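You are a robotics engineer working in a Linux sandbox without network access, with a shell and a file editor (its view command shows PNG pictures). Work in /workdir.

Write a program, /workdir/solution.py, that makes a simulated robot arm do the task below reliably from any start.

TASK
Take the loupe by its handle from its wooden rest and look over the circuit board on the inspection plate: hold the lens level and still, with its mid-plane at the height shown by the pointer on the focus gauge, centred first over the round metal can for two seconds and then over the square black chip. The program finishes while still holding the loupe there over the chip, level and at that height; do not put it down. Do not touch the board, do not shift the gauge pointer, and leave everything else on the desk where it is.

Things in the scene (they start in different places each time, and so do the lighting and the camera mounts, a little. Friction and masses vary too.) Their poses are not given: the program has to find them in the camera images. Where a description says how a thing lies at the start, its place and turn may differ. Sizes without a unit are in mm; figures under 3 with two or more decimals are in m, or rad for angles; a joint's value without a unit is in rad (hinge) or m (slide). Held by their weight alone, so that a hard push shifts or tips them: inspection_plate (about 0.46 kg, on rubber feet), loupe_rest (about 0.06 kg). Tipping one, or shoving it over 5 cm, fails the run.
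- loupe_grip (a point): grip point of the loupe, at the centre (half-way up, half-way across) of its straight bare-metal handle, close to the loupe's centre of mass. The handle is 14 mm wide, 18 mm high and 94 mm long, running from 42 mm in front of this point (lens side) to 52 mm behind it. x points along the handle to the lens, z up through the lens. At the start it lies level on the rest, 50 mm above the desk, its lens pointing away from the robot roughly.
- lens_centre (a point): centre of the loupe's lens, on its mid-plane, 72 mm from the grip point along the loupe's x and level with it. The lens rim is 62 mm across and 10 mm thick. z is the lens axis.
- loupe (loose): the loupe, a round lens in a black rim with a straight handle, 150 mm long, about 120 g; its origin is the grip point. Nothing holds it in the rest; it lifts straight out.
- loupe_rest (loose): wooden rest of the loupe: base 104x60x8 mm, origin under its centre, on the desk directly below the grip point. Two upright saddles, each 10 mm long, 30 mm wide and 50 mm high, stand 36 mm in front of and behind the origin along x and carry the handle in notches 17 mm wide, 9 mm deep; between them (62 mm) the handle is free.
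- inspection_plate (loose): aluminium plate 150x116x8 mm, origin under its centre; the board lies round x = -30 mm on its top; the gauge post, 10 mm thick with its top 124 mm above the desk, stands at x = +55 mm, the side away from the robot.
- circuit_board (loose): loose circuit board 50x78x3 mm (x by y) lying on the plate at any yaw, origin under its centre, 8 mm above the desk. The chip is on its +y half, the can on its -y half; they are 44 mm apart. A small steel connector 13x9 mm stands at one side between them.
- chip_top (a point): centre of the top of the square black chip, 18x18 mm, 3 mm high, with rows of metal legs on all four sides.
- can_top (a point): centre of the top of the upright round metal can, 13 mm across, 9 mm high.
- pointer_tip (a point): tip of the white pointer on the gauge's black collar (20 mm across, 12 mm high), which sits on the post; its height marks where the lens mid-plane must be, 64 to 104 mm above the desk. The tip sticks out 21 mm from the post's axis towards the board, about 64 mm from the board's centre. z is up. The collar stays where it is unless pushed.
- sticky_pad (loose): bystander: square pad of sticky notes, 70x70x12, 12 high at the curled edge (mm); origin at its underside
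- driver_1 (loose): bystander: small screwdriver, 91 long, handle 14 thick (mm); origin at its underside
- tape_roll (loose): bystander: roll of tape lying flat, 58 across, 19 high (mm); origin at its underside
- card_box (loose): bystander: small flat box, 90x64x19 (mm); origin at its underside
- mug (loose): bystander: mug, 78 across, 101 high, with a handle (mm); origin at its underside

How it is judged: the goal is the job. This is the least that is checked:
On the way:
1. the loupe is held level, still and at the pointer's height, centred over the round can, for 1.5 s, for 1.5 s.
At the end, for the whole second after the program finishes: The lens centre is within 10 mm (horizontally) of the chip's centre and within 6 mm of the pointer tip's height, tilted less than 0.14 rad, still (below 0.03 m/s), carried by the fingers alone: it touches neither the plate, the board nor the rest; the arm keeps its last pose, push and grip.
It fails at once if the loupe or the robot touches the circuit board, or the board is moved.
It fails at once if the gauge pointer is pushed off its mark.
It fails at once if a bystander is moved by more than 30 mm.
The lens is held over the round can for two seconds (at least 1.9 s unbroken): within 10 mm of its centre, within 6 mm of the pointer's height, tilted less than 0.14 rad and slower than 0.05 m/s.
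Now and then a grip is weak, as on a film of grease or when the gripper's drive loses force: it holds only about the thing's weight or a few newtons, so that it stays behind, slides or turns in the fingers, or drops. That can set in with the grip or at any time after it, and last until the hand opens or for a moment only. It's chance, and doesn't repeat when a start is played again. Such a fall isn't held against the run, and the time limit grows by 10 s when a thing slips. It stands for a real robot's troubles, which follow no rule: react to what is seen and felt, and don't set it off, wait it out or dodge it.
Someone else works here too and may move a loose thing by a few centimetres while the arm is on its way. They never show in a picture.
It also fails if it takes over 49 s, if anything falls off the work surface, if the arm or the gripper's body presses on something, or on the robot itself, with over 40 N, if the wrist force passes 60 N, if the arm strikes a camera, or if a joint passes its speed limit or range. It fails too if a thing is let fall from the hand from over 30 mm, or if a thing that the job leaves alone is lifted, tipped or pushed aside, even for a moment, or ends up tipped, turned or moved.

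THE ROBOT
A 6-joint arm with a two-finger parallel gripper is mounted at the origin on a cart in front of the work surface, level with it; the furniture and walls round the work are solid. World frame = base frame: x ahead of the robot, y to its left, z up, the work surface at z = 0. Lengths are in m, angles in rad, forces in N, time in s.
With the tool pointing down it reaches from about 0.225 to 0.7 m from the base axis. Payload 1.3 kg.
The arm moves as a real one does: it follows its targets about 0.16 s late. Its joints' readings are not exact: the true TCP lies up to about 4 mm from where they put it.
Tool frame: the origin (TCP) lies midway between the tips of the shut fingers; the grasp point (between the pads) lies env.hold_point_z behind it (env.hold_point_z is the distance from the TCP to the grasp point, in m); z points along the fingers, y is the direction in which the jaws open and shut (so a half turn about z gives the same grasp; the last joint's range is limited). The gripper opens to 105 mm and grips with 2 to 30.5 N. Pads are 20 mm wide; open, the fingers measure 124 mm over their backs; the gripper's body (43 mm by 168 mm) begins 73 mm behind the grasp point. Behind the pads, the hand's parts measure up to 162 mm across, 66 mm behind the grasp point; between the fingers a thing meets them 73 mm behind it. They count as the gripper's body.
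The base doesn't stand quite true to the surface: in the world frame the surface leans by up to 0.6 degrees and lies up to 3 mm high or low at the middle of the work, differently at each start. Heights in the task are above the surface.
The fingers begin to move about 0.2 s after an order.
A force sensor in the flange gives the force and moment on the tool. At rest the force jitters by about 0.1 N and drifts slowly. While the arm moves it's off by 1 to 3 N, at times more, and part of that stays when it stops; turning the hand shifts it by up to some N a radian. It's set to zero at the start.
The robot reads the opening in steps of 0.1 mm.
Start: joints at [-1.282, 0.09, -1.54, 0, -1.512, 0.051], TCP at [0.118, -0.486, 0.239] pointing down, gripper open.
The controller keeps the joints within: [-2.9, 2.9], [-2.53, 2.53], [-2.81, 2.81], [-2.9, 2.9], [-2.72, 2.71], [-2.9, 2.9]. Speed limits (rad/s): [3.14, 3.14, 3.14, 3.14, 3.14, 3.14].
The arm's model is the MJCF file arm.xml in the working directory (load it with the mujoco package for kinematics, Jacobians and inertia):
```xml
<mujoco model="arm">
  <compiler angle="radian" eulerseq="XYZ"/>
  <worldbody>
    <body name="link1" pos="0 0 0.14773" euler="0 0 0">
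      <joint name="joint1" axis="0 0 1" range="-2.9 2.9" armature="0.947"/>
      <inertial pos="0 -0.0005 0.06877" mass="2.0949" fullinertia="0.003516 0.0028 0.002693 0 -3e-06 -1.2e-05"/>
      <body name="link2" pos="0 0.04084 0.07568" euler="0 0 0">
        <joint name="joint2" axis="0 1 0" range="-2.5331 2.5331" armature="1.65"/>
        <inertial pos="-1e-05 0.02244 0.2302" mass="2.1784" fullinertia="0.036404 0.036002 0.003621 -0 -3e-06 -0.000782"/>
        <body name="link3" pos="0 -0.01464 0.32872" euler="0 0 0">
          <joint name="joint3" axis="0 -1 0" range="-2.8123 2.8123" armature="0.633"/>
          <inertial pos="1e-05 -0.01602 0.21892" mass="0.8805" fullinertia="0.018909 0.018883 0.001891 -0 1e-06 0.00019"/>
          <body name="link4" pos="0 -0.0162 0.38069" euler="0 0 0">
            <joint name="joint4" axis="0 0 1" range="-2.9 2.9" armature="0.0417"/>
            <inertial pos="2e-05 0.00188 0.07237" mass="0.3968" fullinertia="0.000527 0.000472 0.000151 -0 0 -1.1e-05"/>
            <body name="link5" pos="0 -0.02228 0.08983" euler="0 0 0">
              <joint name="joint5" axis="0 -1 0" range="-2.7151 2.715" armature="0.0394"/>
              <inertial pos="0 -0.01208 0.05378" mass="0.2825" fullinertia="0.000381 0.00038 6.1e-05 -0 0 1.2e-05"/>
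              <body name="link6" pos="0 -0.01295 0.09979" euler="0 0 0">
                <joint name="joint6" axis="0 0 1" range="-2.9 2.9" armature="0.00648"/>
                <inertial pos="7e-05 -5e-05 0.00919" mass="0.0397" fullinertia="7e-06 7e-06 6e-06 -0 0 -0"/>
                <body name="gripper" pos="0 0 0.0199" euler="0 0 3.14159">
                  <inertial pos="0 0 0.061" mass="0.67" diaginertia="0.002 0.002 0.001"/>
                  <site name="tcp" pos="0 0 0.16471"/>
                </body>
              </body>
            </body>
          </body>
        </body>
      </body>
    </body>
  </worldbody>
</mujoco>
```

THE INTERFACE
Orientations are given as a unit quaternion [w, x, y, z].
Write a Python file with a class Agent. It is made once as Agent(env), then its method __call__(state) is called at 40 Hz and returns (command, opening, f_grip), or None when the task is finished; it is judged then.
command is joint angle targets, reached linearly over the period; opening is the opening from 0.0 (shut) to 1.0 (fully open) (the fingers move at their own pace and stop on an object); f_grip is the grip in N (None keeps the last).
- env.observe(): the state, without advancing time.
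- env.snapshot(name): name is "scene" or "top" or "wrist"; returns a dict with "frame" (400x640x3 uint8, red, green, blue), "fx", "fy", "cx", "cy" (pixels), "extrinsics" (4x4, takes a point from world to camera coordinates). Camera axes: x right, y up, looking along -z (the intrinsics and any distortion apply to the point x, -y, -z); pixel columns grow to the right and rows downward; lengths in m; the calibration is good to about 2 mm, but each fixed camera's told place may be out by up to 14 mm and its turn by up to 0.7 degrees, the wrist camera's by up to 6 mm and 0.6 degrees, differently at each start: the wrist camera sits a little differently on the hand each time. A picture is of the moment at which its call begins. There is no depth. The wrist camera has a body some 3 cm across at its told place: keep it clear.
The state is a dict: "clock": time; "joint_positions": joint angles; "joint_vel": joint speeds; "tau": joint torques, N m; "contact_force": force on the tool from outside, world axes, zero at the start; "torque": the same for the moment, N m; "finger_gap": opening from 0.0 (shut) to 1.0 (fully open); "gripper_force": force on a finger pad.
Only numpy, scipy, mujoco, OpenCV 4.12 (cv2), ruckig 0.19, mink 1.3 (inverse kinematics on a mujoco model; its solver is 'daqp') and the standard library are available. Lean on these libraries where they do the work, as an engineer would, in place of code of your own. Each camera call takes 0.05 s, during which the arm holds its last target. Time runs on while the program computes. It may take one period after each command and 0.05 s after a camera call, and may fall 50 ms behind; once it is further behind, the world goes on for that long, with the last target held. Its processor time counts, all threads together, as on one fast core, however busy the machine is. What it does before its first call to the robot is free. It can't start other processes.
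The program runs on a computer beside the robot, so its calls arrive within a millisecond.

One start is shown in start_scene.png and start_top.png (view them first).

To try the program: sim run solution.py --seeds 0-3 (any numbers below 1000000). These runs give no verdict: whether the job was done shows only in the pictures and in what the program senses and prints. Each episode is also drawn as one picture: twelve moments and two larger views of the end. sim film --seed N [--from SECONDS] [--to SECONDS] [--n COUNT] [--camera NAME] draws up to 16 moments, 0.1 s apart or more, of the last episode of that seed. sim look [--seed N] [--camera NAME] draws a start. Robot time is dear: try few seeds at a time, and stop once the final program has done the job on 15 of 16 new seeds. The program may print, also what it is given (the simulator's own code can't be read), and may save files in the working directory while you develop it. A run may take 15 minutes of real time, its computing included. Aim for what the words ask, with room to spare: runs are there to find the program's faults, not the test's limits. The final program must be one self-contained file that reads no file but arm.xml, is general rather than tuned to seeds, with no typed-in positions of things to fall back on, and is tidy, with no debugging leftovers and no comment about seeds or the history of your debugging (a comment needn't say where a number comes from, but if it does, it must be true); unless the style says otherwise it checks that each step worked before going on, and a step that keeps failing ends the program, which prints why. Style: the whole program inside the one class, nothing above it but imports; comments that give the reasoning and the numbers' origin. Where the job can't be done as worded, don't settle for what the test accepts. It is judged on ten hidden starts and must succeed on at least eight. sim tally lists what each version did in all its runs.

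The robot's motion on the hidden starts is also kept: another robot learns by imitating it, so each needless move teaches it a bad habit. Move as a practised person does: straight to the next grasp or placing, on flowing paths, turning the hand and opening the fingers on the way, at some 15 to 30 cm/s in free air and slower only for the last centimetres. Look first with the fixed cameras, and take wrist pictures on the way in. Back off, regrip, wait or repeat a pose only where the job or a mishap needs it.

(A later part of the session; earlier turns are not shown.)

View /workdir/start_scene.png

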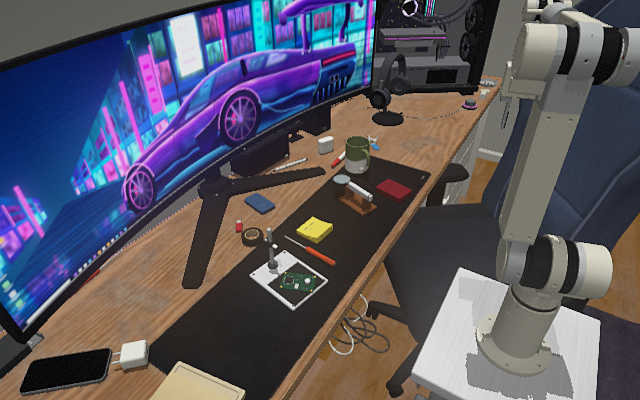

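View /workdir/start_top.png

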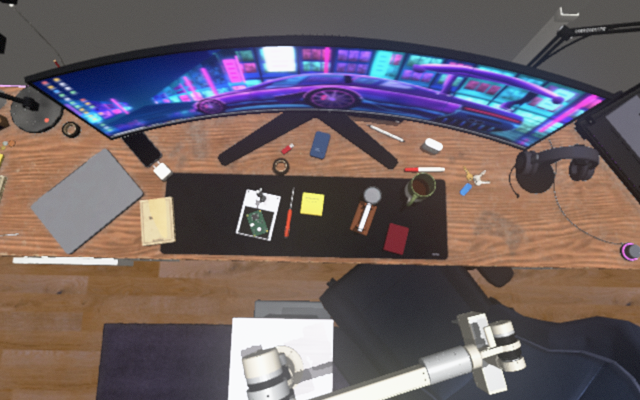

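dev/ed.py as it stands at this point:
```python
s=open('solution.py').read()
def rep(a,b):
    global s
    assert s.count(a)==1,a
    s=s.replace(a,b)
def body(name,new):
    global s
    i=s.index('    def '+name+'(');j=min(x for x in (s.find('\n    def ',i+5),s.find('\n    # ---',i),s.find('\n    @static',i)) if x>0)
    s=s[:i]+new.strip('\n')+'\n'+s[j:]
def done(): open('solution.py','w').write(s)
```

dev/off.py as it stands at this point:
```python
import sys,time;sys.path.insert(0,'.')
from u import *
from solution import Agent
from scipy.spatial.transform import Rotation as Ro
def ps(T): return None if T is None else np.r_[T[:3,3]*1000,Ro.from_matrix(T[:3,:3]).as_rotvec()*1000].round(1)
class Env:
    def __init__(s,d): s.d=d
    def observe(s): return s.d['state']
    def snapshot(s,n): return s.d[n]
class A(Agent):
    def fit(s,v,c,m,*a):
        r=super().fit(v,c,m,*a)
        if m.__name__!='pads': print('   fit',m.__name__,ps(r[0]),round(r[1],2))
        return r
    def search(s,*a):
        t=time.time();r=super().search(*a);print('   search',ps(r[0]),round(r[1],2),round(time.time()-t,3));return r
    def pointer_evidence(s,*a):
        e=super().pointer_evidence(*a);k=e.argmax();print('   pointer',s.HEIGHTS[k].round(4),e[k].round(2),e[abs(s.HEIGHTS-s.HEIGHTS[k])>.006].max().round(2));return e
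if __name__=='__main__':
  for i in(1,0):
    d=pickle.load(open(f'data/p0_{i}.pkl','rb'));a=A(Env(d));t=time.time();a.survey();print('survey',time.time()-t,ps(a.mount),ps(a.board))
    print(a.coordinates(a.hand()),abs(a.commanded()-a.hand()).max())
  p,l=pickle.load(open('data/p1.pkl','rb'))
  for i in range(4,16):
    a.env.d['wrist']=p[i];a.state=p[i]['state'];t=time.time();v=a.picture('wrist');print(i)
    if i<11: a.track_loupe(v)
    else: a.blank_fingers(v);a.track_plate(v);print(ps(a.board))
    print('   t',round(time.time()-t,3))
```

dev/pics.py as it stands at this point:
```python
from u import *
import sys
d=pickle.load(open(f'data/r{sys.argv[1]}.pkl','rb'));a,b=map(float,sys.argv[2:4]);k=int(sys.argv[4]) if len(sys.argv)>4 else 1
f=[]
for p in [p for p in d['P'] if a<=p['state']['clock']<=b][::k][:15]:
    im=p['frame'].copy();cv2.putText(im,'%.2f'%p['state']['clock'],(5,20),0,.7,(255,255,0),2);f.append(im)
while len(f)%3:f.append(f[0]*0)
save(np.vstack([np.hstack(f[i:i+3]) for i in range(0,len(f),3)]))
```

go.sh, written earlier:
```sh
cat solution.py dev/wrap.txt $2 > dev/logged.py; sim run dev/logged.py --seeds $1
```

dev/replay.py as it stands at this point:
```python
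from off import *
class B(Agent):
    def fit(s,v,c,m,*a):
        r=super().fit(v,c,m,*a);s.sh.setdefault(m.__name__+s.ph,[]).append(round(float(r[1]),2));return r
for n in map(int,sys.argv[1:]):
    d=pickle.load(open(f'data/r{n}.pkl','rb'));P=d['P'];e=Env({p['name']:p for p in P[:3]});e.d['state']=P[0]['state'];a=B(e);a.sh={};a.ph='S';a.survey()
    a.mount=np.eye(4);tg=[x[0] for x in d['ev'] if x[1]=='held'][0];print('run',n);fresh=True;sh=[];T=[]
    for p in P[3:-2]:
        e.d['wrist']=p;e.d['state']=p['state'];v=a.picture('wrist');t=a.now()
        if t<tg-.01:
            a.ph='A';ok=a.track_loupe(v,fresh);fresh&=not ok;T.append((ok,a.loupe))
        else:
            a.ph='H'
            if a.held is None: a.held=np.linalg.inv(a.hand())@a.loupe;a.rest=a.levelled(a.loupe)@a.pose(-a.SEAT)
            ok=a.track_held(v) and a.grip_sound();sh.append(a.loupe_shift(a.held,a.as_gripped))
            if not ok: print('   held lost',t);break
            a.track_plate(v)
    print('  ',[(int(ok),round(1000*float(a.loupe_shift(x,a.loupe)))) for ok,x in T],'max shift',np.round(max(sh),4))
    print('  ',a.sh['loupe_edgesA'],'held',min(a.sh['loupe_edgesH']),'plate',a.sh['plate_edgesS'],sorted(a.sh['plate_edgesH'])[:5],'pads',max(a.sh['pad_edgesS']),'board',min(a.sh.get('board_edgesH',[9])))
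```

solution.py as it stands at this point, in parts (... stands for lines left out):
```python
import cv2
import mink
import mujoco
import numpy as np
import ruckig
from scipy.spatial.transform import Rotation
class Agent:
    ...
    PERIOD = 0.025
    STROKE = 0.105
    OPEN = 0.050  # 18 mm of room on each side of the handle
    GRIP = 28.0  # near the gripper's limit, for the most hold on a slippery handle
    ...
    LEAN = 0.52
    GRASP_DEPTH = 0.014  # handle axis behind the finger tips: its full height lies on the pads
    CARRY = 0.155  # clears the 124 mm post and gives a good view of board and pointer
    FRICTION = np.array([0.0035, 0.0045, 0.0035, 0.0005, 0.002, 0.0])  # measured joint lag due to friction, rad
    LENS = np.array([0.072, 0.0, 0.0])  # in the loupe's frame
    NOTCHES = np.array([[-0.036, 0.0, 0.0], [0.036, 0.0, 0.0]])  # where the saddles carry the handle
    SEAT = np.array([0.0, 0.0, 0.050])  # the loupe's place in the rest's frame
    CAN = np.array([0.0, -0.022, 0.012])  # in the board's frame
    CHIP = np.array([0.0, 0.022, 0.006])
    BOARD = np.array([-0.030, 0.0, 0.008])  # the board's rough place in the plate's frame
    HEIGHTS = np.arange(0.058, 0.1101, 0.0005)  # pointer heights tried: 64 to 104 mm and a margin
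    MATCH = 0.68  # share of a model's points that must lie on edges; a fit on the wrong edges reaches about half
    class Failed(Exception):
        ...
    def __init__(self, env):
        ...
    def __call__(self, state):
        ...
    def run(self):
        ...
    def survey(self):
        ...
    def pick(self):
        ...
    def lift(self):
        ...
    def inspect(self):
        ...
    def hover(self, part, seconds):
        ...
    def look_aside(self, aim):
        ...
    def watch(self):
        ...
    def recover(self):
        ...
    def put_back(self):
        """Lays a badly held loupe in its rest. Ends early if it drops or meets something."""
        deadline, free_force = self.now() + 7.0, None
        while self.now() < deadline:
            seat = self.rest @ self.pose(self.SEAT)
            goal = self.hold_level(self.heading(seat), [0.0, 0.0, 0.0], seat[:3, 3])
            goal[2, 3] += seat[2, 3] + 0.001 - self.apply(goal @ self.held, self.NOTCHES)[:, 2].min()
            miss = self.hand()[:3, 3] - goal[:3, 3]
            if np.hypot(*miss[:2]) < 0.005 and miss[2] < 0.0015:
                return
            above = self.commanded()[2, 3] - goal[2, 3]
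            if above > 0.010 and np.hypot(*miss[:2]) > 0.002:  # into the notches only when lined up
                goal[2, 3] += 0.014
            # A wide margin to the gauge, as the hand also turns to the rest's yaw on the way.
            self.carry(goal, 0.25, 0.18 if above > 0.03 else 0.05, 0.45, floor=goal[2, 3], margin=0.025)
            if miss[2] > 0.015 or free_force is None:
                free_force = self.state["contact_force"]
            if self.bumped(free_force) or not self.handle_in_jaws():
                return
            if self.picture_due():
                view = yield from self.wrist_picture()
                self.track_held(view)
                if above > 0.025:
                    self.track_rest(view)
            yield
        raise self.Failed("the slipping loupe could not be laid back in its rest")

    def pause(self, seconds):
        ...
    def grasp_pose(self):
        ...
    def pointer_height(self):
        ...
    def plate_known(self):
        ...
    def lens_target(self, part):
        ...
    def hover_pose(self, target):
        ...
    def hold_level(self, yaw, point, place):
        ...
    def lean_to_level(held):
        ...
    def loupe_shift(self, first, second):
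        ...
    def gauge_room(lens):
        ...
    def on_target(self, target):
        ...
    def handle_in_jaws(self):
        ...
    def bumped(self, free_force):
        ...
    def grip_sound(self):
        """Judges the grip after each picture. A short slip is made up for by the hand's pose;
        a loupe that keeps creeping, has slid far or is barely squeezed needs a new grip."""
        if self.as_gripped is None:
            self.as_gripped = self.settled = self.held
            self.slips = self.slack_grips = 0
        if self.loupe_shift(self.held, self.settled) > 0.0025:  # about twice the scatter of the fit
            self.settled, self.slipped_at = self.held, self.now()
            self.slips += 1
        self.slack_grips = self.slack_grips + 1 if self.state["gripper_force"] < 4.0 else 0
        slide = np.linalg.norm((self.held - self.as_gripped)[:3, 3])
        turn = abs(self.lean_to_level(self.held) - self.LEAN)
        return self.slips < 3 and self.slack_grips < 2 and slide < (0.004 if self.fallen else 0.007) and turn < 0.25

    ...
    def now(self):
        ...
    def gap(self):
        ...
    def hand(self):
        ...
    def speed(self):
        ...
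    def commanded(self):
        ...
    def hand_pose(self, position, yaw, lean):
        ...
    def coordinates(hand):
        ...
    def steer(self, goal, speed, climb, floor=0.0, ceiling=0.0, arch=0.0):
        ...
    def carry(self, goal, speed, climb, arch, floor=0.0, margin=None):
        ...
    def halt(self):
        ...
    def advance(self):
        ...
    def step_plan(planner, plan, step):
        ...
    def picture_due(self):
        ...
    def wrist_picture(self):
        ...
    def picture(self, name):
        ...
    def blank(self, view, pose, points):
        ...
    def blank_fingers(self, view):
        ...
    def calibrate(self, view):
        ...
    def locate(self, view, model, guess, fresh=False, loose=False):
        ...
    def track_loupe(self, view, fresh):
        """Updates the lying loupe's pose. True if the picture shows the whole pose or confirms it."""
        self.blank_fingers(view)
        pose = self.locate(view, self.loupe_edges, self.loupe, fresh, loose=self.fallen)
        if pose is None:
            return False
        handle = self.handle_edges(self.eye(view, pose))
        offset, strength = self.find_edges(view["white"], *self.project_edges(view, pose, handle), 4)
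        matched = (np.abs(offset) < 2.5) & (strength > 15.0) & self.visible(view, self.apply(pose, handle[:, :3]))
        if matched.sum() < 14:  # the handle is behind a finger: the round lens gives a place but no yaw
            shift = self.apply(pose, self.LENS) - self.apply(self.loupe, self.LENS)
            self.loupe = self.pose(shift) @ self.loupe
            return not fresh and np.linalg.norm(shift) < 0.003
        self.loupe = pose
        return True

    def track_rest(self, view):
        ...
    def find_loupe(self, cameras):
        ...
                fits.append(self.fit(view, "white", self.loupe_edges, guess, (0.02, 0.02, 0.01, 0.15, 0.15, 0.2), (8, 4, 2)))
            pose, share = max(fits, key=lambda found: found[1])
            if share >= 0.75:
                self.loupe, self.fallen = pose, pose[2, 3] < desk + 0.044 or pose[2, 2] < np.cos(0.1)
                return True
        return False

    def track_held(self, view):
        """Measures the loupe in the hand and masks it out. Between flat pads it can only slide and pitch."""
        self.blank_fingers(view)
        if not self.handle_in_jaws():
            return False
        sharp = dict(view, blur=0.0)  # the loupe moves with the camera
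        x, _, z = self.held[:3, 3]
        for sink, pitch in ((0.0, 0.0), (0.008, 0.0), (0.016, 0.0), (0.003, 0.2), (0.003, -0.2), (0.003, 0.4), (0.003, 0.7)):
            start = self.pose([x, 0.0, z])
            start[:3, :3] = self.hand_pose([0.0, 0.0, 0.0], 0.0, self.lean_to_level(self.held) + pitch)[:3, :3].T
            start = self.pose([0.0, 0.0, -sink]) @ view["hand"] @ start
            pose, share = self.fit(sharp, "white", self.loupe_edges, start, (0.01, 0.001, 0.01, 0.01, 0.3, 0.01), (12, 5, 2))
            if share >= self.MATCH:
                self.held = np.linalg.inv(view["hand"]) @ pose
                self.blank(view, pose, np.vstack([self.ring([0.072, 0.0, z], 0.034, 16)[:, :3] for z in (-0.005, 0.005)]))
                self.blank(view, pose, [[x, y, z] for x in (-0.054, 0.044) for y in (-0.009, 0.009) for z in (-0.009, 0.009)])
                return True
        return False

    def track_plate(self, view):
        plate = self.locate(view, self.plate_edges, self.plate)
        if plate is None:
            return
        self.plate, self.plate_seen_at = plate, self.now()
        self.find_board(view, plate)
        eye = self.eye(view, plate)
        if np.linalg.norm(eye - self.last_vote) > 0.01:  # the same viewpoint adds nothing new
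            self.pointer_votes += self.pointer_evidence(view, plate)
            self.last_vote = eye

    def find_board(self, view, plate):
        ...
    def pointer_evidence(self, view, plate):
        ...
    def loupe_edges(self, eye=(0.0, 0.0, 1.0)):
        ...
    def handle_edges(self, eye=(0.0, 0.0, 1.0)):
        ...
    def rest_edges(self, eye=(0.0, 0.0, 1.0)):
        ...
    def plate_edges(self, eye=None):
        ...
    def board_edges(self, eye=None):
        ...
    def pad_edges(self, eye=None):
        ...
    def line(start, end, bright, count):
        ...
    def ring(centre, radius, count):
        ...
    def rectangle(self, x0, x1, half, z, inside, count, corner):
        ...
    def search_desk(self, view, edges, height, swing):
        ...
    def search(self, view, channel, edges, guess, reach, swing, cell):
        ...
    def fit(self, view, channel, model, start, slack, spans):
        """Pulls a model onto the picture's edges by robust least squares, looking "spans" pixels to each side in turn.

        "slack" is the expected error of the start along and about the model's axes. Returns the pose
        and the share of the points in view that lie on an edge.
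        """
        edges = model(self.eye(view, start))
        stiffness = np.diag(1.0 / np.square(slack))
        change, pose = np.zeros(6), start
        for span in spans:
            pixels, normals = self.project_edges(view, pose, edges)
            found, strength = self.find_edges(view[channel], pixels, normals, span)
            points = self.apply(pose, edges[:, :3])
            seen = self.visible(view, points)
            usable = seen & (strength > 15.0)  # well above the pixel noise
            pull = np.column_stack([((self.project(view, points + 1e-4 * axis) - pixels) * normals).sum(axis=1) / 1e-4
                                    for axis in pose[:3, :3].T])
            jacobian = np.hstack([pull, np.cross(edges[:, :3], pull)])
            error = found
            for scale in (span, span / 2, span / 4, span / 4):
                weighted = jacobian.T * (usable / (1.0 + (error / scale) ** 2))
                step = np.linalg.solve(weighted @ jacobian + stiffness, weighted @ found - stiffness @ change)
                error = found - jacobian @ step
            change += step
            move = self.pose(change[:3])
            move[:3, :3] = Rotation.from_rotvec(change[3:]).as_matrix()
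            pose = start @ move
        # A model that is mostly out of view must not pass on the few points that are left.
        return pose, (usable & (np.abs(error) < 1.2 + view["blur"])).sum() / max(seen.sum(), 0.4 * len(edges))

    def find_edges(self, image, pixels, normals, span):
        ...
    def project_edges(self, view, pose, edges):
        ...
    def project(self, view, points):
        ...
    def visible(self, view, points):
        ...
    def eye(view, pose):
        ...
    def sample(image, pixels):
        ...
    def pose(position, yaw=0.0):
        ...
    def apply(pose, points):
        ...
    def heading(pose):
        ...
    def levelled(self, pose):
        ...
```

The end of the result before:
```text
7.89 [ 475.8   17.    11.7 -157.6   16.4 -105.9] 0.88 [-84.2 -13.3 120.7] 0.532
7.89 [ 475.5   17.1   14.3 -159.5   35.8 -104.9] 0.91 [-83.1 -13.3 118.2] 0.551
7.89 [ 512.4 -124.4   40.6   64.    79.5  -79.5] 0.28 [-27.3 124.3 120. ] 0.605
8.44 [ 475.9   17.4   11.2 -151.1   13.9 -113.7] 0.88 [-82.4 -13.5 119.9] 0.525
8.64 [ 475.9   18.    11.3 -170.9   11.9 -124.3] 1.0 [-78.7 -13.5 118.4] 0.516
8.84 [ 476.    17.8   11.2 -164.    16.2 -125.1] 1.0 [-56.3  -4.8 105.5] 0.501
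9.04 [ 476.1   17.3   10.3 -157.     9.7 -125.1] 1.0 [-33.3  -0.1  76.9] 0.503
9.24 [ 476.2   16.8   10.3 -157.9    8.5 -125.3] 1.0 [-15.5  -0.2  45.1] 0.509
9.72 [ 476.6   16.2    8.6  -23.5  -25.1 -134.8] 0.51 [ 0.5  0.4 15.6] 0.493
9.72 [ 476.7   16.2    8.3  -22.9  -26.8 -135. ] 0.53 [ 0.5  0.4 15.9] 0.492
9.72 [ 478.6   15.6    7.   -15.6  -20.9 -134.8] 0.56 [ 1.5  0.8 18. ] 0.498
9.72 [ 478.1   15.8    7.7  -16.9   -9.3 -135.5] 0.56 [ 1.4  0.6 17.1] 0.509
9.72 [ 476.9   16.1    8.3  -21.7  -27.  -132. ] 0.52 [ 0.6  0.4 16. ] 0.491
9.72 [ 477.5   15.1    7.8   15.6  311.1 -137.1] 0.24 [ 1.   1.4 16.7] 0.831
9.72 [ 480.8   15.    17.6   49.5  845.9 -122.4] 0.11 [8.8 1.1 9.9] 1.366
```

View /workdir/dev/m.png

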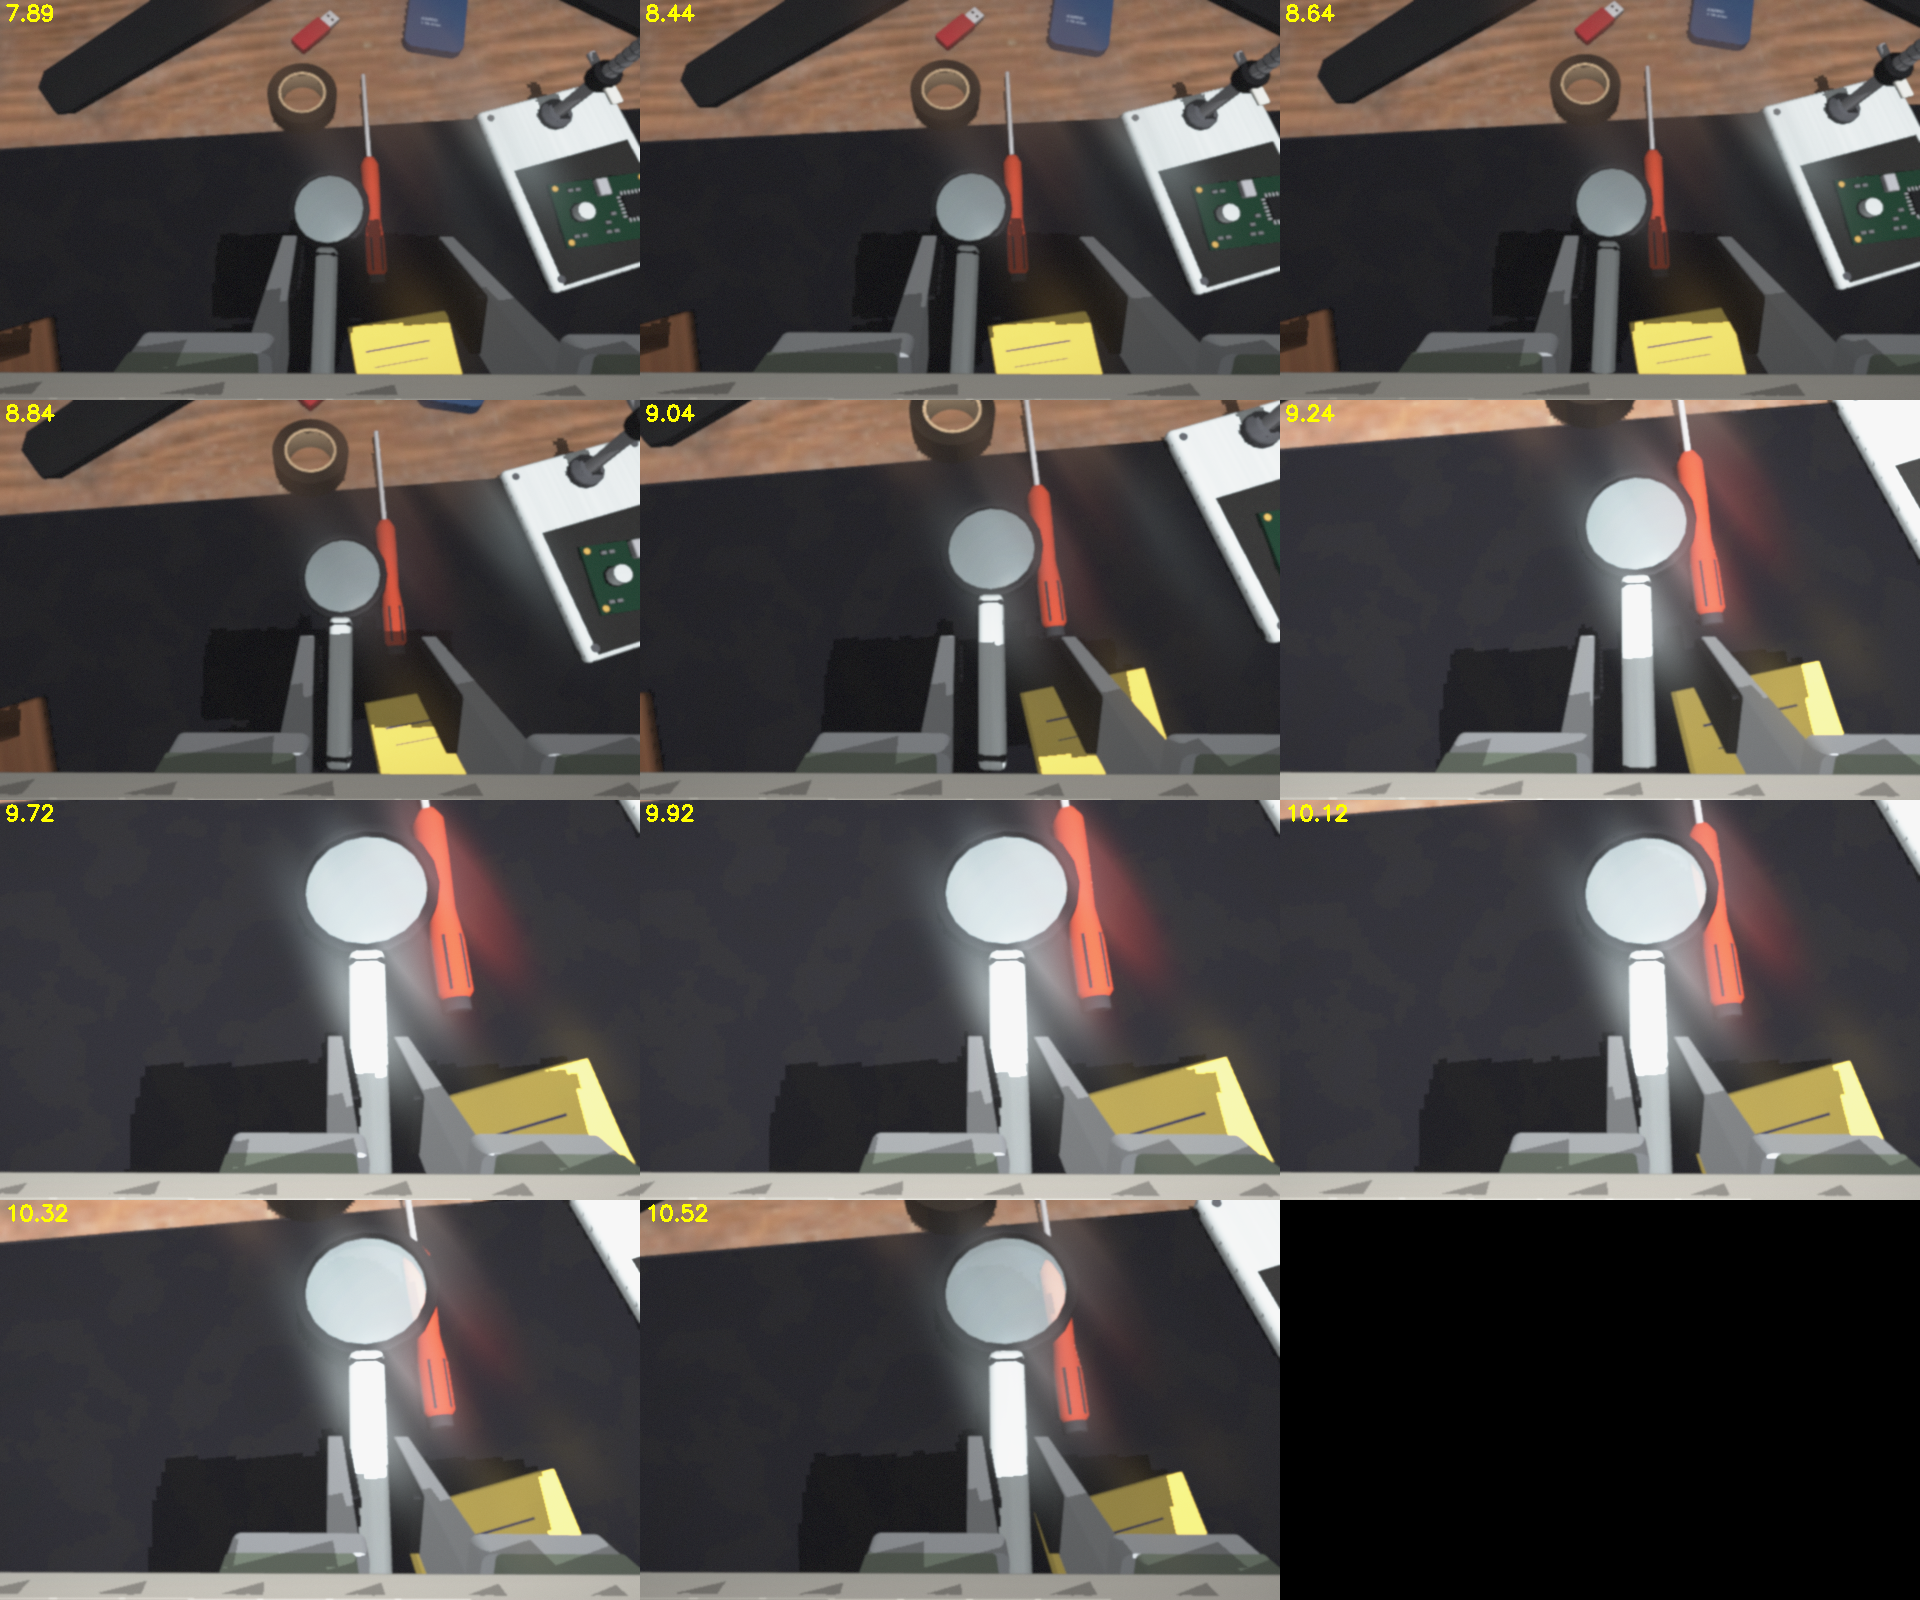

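```bash
cd /workdir; cat > dev/e6.py <<'E'
from ed import *
body('find_edges','''
    def find_edges(self, image, pixels, normals, span, outermost=False):
        """Offset, to a fraction of a pixel, and strength of the steepest rise in brightness along each normal.

        With "outermost", a fair rise up to 8 pixels to its dark side is taken instead. The loupe needs this:
        the rim's inner wall shows through the glass, and a shaded flank lies beside the handle's bright top.
        """
        offsets = np.arange(-span - 2, span + 3)
        profile = self.sample(image, pixels[:, None] + offsets[:, None] * normals[:, None])
        rise = profile[:, 2:] - profile[:, :-2]
        inner = rise[:, 1:-1]
        peak = inner.argmax(axis=1)
        if outermost:
            fair = (inner >= rise[:, :-2]) & (inner >= rise[:, 2:]) & (inner > 0.3 * inner.max(axis=1, keepdims=True))
            fair &= np.arange(2 * span + 1) >= peak[:, None] - 8
            peak = np.where(fair.any(axis=1), np.minimum(fair.argmax(axis=1), peak), peak)
        before, top, after = (rise[np.arange(len(peak)), peak + k] for k in range(3))
        return peak - span + np.clip(0.5 * (before - after) / np.minimum(before - 2 * top + after, -1e-6), -1, 1), top
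''')
rep("self.find_edges(view[channel], pixels, normals, span)","self.find_edges(view[channel], pixels, normals, span, outermost=model == self.loupe_edges)")
rep("handle), 4)","handle), 4, outermost=True)")
body('track_held','''
    def track_held(self, view):
        """Measures the loupe in the hand and masks it out. False if it is not there.

        Between flat pads it can only slide and pitch; in the shallow grip after a fall it can roll too.
        The first try checks closely that nothing has changed, the others start from likely slips.
        """
        self.blank_fingers(view)
        if not self.handle_in_jaws():
            return False
        sharp = dict(view, blur=0.0)  # the loupe moves with the camera
        slack = (0.01, 0.001, 0.01, 0.1 if self.fallen else 0.01, 0.3, 0.01)
        slips = ((0.0, 0.0), (0.008, 0.0), (0.016, 0.0), (0.003, 0.2), (0.003, -0.2), (0.003, 0.4), (0.003, 0.7))
        tries = [(0.0, 0.0, (2, 2), 0.83)] + [(sink, pitch, (12, 7, 2), self.MATCH) for sink, pitch in slips]
        for sink, pitch, spans, needed in tries:
            start = self.pose(self.held[:3, 3] * [1.0, 0.0, 1.0])
            start[:3, :3] = self.hand_pose([0.0, 0.0, 0.0], 0.0, self.lean_to_level(self.held) + pitch)[:3, :3].T
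            start = self.pose([0.0, 0.0, -sink]) @ view["hand"] @ start
            pose, share = self.fit(sharp, "white", self.loupe_edges, start, slack, spans)
            if share >= needed:
                self.held = np.linalg.inv(view["hand"]) @ pose
                self.blank(view, pose, np.vstack([self.ring([0.072, 0.0, z], 0.034, 16)[:, :3] for z in (-0.005, 0.005)]))
                self.blank(view, pose, [[x, y, z] for x in (-0.054, 0.044) for y in (-0.009, 0.009) for z in (-0.009, 0.009)])
                return True
        return False
''')
rep("        return self.slips < 3 and self.slack_grips < 2 and slide < (0.004 if self.fallen else 0.007) and turn < 0.25",
"""        seated = slide < (0.004 if self.fallen else 0.007) and turn < 0.25 and abs(self.held[1, 2]) < 0.06
        return seated and self.slips < 3 and self.slack_grips < 2""")
rep("has slid far or is barely squeezed","has slid far, sits askew or is barely squeezed")
rep("0.18 if above > 0.03 else 0.05, 0.45, floor=goal[2, 3], margin","0.05 if abs(above - 0.01) < 0.02 and np.hypot(*miss[:2]) < 0.02 else 0.18, 0.45, floor=goal[2, 3], margin")
rep("""            # A wide margin to the gauge, as the hand also turns to the rest's yaw on the way.
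            self.carry(goal, 0.25, 0.05 if abs(above - 0.01) < 0.02 and np.hypot(*miss[:2]) < 0.02 else 0.18, 0.45,""","""            entering = above < 0.03 and np.hypot(*miss[:2]) < 0.02
            # A wide margin to the gauge, as the hand also turns to the rest's yaw on the way.
            self.carry(goal, 0.25, 0.05 if entering else 0.18, 0.45,""")
done()
s=open('dev/wrap.txt').read()
s=s.replace("n=len(os.listdir('data'));","n=len(os.listdir('data'))\n            for p in s.P: p['png']=cv2.imencode('.png',p.pop('frame'))[1]\n            s.P=s.P if len(s.P)<120 else s.P[:3]+s.P[3:-2][:115]+s.P[-2:]\n            ")
open('dev/wrap.txt','w').write(s)
open('dev/u.py','a').write('''
_load=pickle.load
def _l(f):
    d=_load(f)
    if isinstance(d,dict):
        for p in d.get('P',[]):
            if 'png' in p: p['frame']=cv2.imdecode(p['png'],1)
    return d
pickle.load=_l
''')
E
python dev/e6.py; cat > dev/held.py <<'E'
from off import *
# replay every in-hand frame: spread of the in-hand estimate per grip, and the close check's and the wide fit's shares
for n in map(int,sys.argv[1:]):
    d=pickle.load(open(f'data/r{n}.pkl','rb'));P=d['P'];e=Env({p['name']:p for p in P[:3]});e.d['state']=P[0]['state'];a=Agent(e);G=[];cur=None
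    for p in P[3:]:
        if p['name']!='wrist':continue
        e.d['wrist']=p;e.d['state']=p['state'];v=a.picture('wrist')
        if not a.handle_in_jaws(): cur=None;continue
        if cur is None:
            cur=[];G.append(cur);a.fallen=v['hand'][2,3]<.035;a.held=np.linalg.inv(a.hand_pose([0,0,0],0,.52));a.held[2,3]=.014*a.fallen
        ok=a.track_held(dict(v,clear=v['clear'].copy()));a.blank_fingers(v);v['blur']=0;T=v['hand']@a.held;sl=(.01,.001,.01,.1 if a.fallen else .01,.3,.01)
        W,ws=a.fit(v,'white',a.loupe_edges,T,sl,(12,7,2));cur.append((ok,a.held,a.fit(v,'white',a.loupe_edges,T,sl,(2,2))[1],ws,a.loupe_shift(W,T)))
    for g in G: print(n,len(g),'ok',all(x[0] for x in g),'spread',round(1000*max(a.loupe_shift(x[1],g[0][1]) for x in g),1),'lean',round(a.lean_to_level(g[0][1]),3),'roll',round(g[-1][1][1,2],2),'close',round(min(x[2] for x in g),2),'wide',round(min(x[3] for x in g),2),round(1000*max(x[4] for x in g),1))
E
python dev/held.py 3 4 5 6 7 8 9 10 12 13 14 15 16 17 18 19 20; python dev/replay.py 5 7 14 15
```

```text
3 34 ok True spread 0.8 lean 0.519 roll 0.01 close 0.99 wide 0.99 0.1
4 32 ok True spread 0.4 lean 0.52 roll -0.0 close 0.93 wide 0.92 0.6
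5 35 ok True spread 1.0 lean 0.506 roll 0.0 close 0.96 wide 0.95 0.2
6 31 ok True spread 0.9 lean 0.516 roll 0.0 close 0.91 wide 0.86 1.1
7 35 ok True spread 0.6 lean 0.516 roll -0.0 close 0.92 wide 0.86 0.9
8 38 ok True spread 0.8 lean 0.516 roll 0.0 close 0.96 wide 0.96 0.1
9 34 ok True spread 0.6 lean 0.525 roll 0.0 close 0.95 wide 0.95 0.1
10 34 ok True spread 0.6 lean 0.511 roll 0.0 close 0.91 wide 0.88 1.2
12 32 ok True spread 0.7 lean 0.512 roll 0.0 close 0.96 wide 0.96 0.1
13 33 ok True spread 0.8 lean 0.511 roll 0.0 close 0.97 wide 0.97 0.2
14 35 ok True spread 0.7 lean 0.503 roll -0.0 close 0.9 wide 0.85 0.9
15 35 ok True spread 0.4 lean 0.509 roll 0.0 close 0.91 wide 0.88 0.6
16 3 ok True spread 9.2 lean 0.502 roll -0.0 close 0.95 wide 0.92 0.8
16 32 ok True spread 0.4 lean 0.498 roll 0.0 close 0.93 wide 0.92 1.1
17 9 ok False spread 0.3 lean 0.515 roll 0.0 close 0.04 wide 0.08 7.2
17 31 ok True spread 0.9 lean 0.548 roll 0.0 close 0.96 wide 0.96 0.2
18 30 ok True spread 0.5 lean 0.506 roll 0.0 close 0.96 wide 0.95 0.1
18 34 ok True spread 0.4 lean 0.506 roll 0.0 close 0.92 wide 0.92 0.1
19 36 ok True spread 0.9 lean 0.502 roll -0.0 close 0.92 wide 0.86 1.1
19 36 ok True spread 0.5 lean 0.498 roll -0.0 close 0.88 wide 0.87 0.4
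20 9 ok False spread 0.4 lean 0.521 roll 0.0 close 0.06 wide 0.11 8.0
20 17 ok True spread 1.0 lean 0.511 roll -0.12 close 0.98 wide 0.98 0.8
20 39 ok True spread 1.2 lean 0.517 roll 0.0 close 0.91 wide 0.92 0.1
run 5
   [(0, 37), (0, 37), (0, 37), (0, 15), (0, 16), (0, 0), (0, 0), (0, 0)] max shift 0.0029
   [0.86, 0.94, 0.82, 0.66, 0.45] held 0.18 plate [0.98, 0.99] [0.39, 0.93, 0.95, 0.95, 0.95] pads 1.0 board 0.96
run 7
   [(0, 18), (1, 4), (1, 4), (1, 4), (1, 3), (1, 2), (1, 1), (1, 0), (1, 0)] max shift 0.0006
   [1.0, 1.0, 1.0, 0.99, 1.0, 1.0, 1.0, 0.89] held 0.92 plate [0.86, 0.98] [0.48, 0.95, 0.95, 0.95, 0.95] pads 1.0 board 1.0
run 14
   [(0, 24), (1, 3), (1, 4), (1, 3), (1, 3), (1, 1), (1, 1), (1, 1), (1, 0), (1, 0)] max shift 0.0007
   [1.0, 1.0, 0.99, 1.0, 1.0, 0.93, 1.0, 0.92, 0.91] held 0.89 plate [0.91, 0.98] [0.17, 0.95, 0.95, 0.95, 0.95] pads 1.0 board 1.0
run 15
   [(0, 12), (0, 6), (1, 12), (1, 13), (1, 11), (1, 8), (1, 4), (1, 1), (1, 0)] max shift 0.0005
   [0.88, 0.9, 1.0, 1.0, 1.0, 1.0, 1.0, 1.0] held 0.9 plate [0.98, 0.99] [0.08, 0.84, 0.86, 0.94, 0.94] pads 1.0 board 9
```

```bash
cd /workdir; cat > dev/e7.py <<'E'
from ed import *
rep("span, outermost=False):","span, behind=0.0):")
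rep('''        With "outermost", a fair rise up to 8 pixels to its dark side is taken instead. The loupe needs this:
        the rim's inner wall shows through the glass, and a shaded flank lies beside the handle's bright top.
''','''        If there is a fair rise up to "behind" pixels to its dark side, that one is taken instead.
''')
rep('''        if outermost:
            fair = (inner >= rise[:, :-2]) & (inner >= rise[:, 2:]) & (inner > 0.3 * inner.max(axis=1, keepdims=True))
            fair &= np.arange(2 * span + 1) >= peak[:, None] - 8
            peak = np.where(fair.any(axis=1), np.minimum(fair.argmax(axis=1), peak), peak)
''','''        fair = (inner >= rise[:, :-2]) & (inner >= rise[:, 2:]) & (inner > 0.3 * inner.max(axis=1, keepdims=True))
        fair &= np.arange(2 * span + 1) >= peak[:, None] - behind
        peak = np.where(fair.any(axis=1), np.minimum(fair.argmax(axis=1), peak), peak)
''')
rep("span, outermost=model == self.loupe_edges)","span, behind)")
rep("handle), 4, outermost=True)","handle), 3)")
rep("""        edges = model(self.eye(view, start))
""","""        eye = self.eye(view, start)
        edges = model(eye)
        # The rim's inner wall shows through the glass as a second edge, less than 3 mm inside the true one.
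        behind = 0.003 * view["fx"] / np.linalg.norm(eye - self.LENS) if model == self.loupe_edges else 0.0
""")
done()
E
python dev/e7.py; python dev/held.py 4 6 7 14 19 20; python dev/replay.py 3 4 5 6 7 8 9 10 12 13 14 15 | grep -v "^run"; python dev/pics.py 5 3.6 4.9
```

View /workdir/dev/m.png

```text
4 32 ok True spread 0.4 lean 0.52 roll -0.0 close 0.93 wide 0.92 0.6
6 31 ok True spread 0.9 lean 0.516 roll 0.0 close 0.91 wide 0.86 1.1
7 35 ok True spread 0.6 lean 0.516 roll -0.0 close 0.92 wide 0.86 0.9
14 35 ok True spread 0.7 lean 0.503 roll -0.0 close 0.9 wide 0.85 0.9
19 36 ok True spread 0.9 lean 0.502 roll -0.0 close 0.92 wide 0.86 1.1
19 36 ok True spread 0.5 lean 0.498 roll -0.0 close 0.88 wide 0.87 0.4
20 9 ok False spread 0.4 lean 0.521 roll 0.0 close 0.06 wide 0.11 8.0
20 17 ok True spread 1.0 lean 0.511 roll -0.12 close 0.98 wide 0.98 0.8
20 39 ok True spread 1.2 lean 0.517 roll 0.0 close 0.91 wide 0.77 5.0
   [(0, 7), (0, 7), (0, 4), (1, 4), (1, 3), (1, 2), (1, 1), (1, 0)] max shift 0.0008
   [1.0, 1.0, 1.0, 1.0, 1.0, 1.0] held 0.99 plate [0.96, 0.99] [0.91, 0.91, 0.92, 0.93, 0.94] pads 1.0 board 0.96
   [(0, 21), (0, 21), (0, 21), (0, 3), (0, 2), (1, 1), (1, 1), (1, 0), (1, 0), (1, 0)] max shift 0.0004
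   [1.0, 1.0, 1.0, 0.99, 0.93, 1.0, 1.0] held 0.95 plate [0.88, 0.99] [0.04, 0.95, 0.95, 0.95, 0.95] pads 1.0 board 1.0
   [(0, 14), (0, 14), (0, 14), (0, 5), (0, 4), (0, 4), (1, 1), (1, 0)] max shift 0.001
   [1.0, 1.0, 1.0, 1.0, 0.9] held 0.93 plate [0.98, 0.99] [0.39, 0.93, 0.95, 0.95, 0.95] pads 1.0 board 0.96
   [(0, 6), (0, 6), (0, 5), (0, 4), (0, 4), (1, 1), (1, 0), (1, 0)] max shift 0.0008
   [1.0, 0.93, 1.0, 1.0, 1.0, 0.9] held 0.91 plate [0.87, 0.95] [0.94, 0.94, 0.94, 0.94, 0.94] pads 1.0 board 1.0
   [(0, 18), (1, 4), (1, 4), (1, 4), (1, 3), (1, 2), (1, 1), (1, 0), (1, 0)] max shift 0.0006
   [1.0, 1.0, 1.0, 0.99, 1.0, 1.0, 1.0, 0.89] held 0.92 plate [0.86, 0.98] [0.48, 0.95, 0.95, 0.95, 0.95] pads 1.0 board 1.0
   [(0, 9), (0, 5), (0, 4), (0, 4), (0, 4), (1, 2), (1, 1), (1, 0)] max shift 0.0007
   [0.99, 0.99, 0.98, 1.0, 1.0, 1.0, 0.99] held 0.96 plate [0.95, 0.98] [0.55, 0.94, 0.94, 0.94, 0.94] pads 1.0 board 0.68
   [(0, 7), (0, 7), (0, 7), (0, 7), (0, 2), (1, 2), (1, 1), (1, 1), (1, 0), (1, 0), (1, 0)] max shift 0.0006
   [0.98, 1.0, 1.0, 1.0, 0.91, 0.89, 0.93] held 0.93 plate [0.98, 0.98] [0.94, 0.94, 0.94, 0.94, 0.94] pads 1.0 board 1.0
   [(0, 6), (0, 6), (0, 5), (0, 5), (0, 4), (1, 2), (1, 0), (1, 0), (1, 0)] max shift 0.0006
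   [1.0, 0.98, 0.99, 1.0, 1.0, 1.0, 0.99] held 0.91 plate [0.95, 0.98] [0.95, 0.96, 0.96, 0.96, 0.96] pads 1.0 board 0.96
   [(0, 15), (1, 3), (1, 4), (1, 4), (1, 4), (1, 3), (1, 1), (1, 0)] max shift 0.0008
   [1.0, 1.0, 1.0, 1.0, 1.0, 1.0, 1.0] held 0.96 plate [0.93, 0.98] [0.02, 0.84, 0.92, 0.92, 0.92] pads 1.0 board 0.96
   [(1, 5), (1, 5), (1, 5), (1, 2), (1, 2), (1, 1), (1, 1), (1, 0)] max shift 0.0008
   [1.0, 1.0, 1.0, 1.0, 1.0, 1.0, 1.0, 1.0] held 0.97 plate [0.95, 0.98] [0.39, 0.93, 0.94, 0.94, 0.94] pads 1.0 board 0.95
   [(0, 24), (0, 3), (1, 5), (1, 3), (1, 3), (1, 1), (1, 1), (1, 1), (1, 0), (1, 0)] max shift 0.0007
   [0.87, 0.86, 0.99, 1.0, 1.0, 0.93, 1.0, 0.92, 0.91] held 0.9 plate [0.91, 0.98] [0.17, 0.95, 0.95, 0.95, 0.95] pads 1.0 board 1.0
   [(0, 12), (0, 6), (1, 12), (1, 11), (1, 11), (1, 8), (1, 4), (1, 1), (1, 0)] max shift 0.0005
   [0.94, 0.93, 1.0, 1.0, 1.0, 1.0, 1.0, 1.0] held 0.9 plate [0.98, 0.99] [0.08, 0.84, 0.86, 0.94, 0.94] pads 1.0 board 9
```

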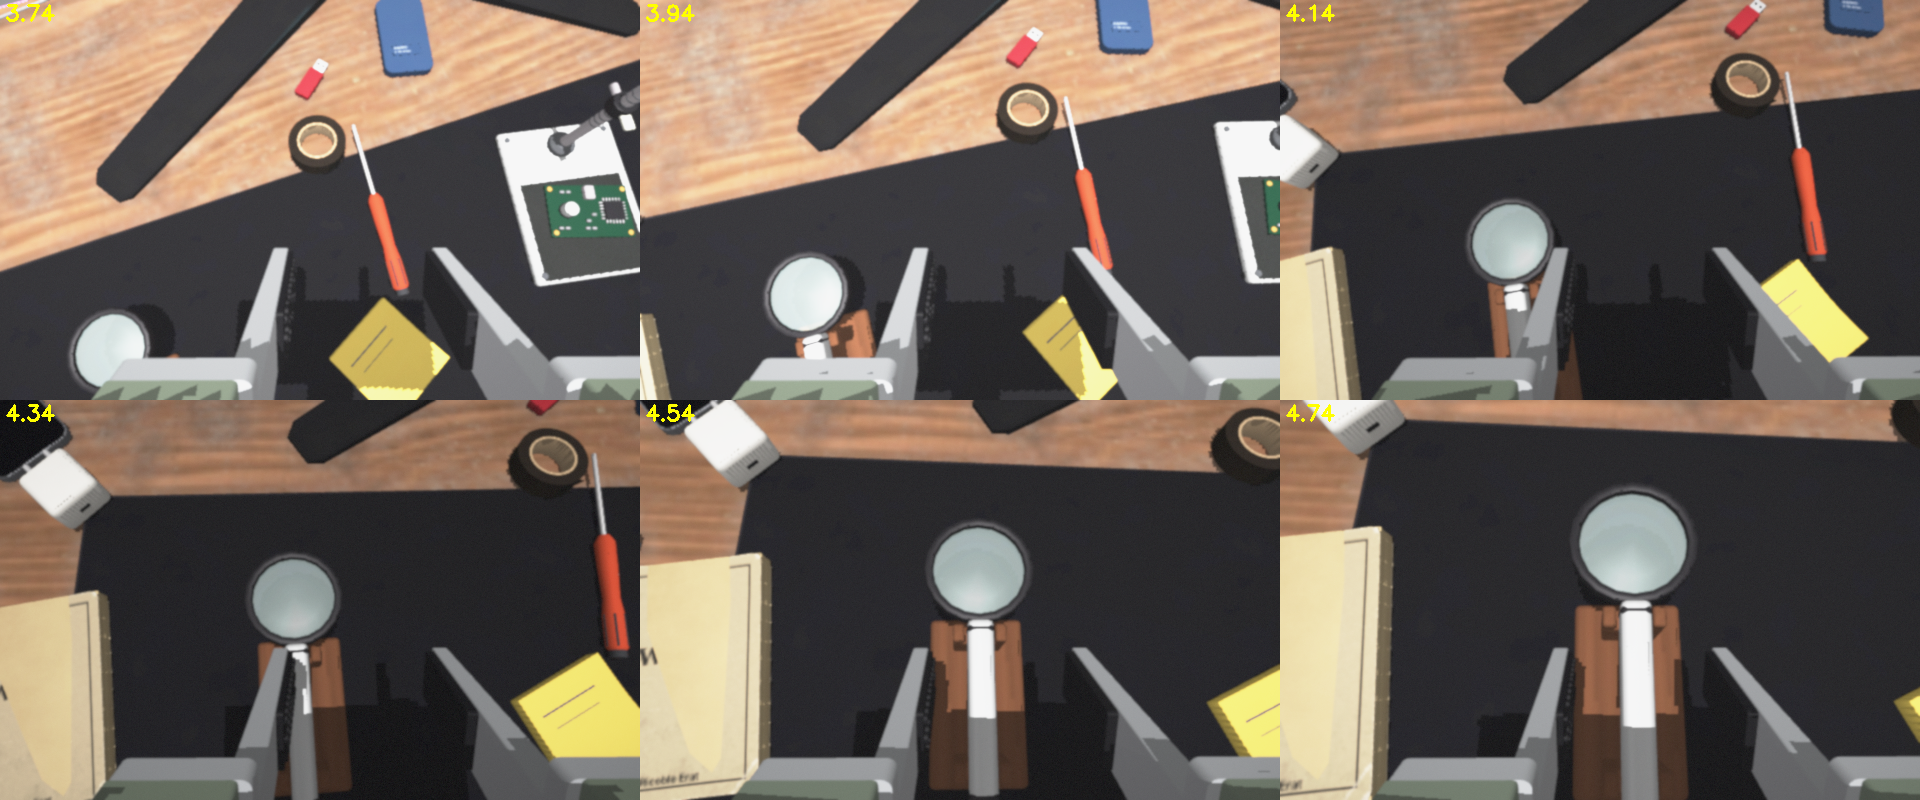

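```bash
cd /workdir; sed -i 's/behind = 0.003 \*/behind = 0.0035 */; s/less than 3 mm inside the true one/up to 3.5 mm inside the true one/' solution.py; python dev/held.py 4 5 6 7 14 19 20; python dev/replay.py 5 10 14 | grep -v "^run"; sh dev/go.sh 129 dev/injD.txt; sh dev/go.sh 128 dev/injE.txt; sim tally | tail -3
```

```text
4 32 ok True spread 0.4 lean 0.52 roll -0.0 close 0.93 wide 0.92 0.6
5 35 ok True spread 1.0 lean 0.506 roll 0.0 close 0.96 wide 0.95 0.2
6 31 ok True spread 0.9 lean 0.516 roll 0.0 close 0.91 wide 0.86 1.1
7 35 ok True spread 0.6 lean 0.516 roll -0.0 close 0.92 wide 0.86 0.9
14 35 ok True spread 0.7 lean 0.503 roll -0.0 close 0.9 wide 0.85 0.9
19 36 ok True spread 0.9 lean 0.502 roll -0.0 close 0.92 wide 0.86 1.1
19 36 ok True spread 0.5 lean 0.498 roll -0.0 close 0.88 wide 0.87 0.4
20 9 ok False spread 0.4 lean 0.521 roll 0.0 close 0.06 wide 0.11 8.0
20 17 ok True spread 1.0 lean 0.511 roll -0.12 close 0.98 wide 0.98 0.8
20 39 ok True spread 1.2 lean 0.517 roll 0.0 close 0.91 wide 0.92 0.1
   [(0, 14), (0, 14), (0, 14), (0, 5), (0, 4), (0, 4), (1, 1), (1, 0)] max shift 0.001
   [1.0, 1.0, 1.0, 1.0, 0.9] held 0.95 plate [0.98, 0.99] [0.39, 0.93, 0.95, 0.95, 0.95] pads 1.0 board 0.96
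   [(0, 6), (0, 6), (0, 5), (0, 5), (0, 4), (1, 2), (1, 0), (1, 0), (1, 0)] max shift 0.0006
   [1.0, 0.98, 0.99, 1.0, 1.0, 1.0, 0.99] held 0.91 plate [0.95, 0.98] [0.95, 0.96, 0.96, 0.96, 0.96] pads 1.0 board 0.96
   [(0, 24), (0, 3), (1, 5), (1, 3), (1, 3), (1, 1), (1, 1), (1, 1), (1, 0), (1, 0)] max shift 0.0007
   [0.87, 0.86, 0.99, 1.0, 1.0, 0.93, 1.0, 0.92, 0.91] held 0.9 plate [0.91, 0.98] [0.17, 0.95, 0.95, 0.95, 0.95] pads 1.0 board 1.0
seed 129: ran (14.73 s, 0.91 s of it while the program computed)
  peaks (forces smoothed over 0.04 s; joint_speed as a share of its limit): {'wrist_N': 2.17, 'joint_speed': 0.34}
  printed:
    Done at 12.9 s: the lens is over the chip, 80.5 mm above the desk.
    log 21 can True h 80.5 [(80.5, 0.42), (81.0, 0.2), (79.5, 0.14), (80.0, 0.14)] board True searches [0.1, 0.1, 3.73, 4.33, 8.26]
    force range [ 2. 28. 28.] slips 0 board [-29.2, 5.4, 8.1, 0.0, 0.0, 1801.9]
    held first/last [-0.4, 0.2, 1.7] -0.502 13.8 28.0 | [-0.3, 0.1, 1.7] -0.508 13.8 28.0 err [0.1 0.2 0.3]
seed 129 drawn, picture: /workdir/pics/film_22_129.png
1 run
seed 128: ran (19.8 s, 1.48 s of it while the program computed)
  peaks (forces smoothed over 0.04 s; joint_speed as a share of its limit): {'wrist_N': 2.65, 'joint_speed': 0.39}
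  printed:
    The grip failed at 7.0 s; taking the loupe again.
    aside 11.5417
    Done at 17.8 s: the lens is over the chip, 68.0 mm above the desk.
    log 22 can True h 68.0 [(67.0, 0.52), (68.0, 0.2), (68.5, 0.28), (68.0, 0.29), (68.0, 0.2), (68.0, 0.21)] board True searches [0.1, 0.1, 3.77, 3.98, 4.17, 4.38, 7.78, 7.78, 7.78, 8.37, 12.22]
    force range [ 0. 28. 28.] slips 0 board [-28.8, -4.8, 8.2, 0.0, 0.0, 3004.5]
    held first/last [-1.3, 0.2, 1.5] -0.52 13.8 28.0 | [1.0, 0.1, 15.2] -0.518 13.8 28.0 err [-0.2  0.2 -0.1]
seed 128 drawn, picture: /workdir/pics/film_23_128.png
1 run
version 12, dev/logged.py: 1 runs, on seeds 129; peak wrist force 2 N, highest fall 0 mm, largest shift of a thing to be left alone 0 mm
version 13, dev/logged.py: 1 runs, on seeds 128; peak wrist force 3 N, highest fall 119 mm, largest shift of a thing to be left alone 11 mm
The program as it stands hasn't run.
```

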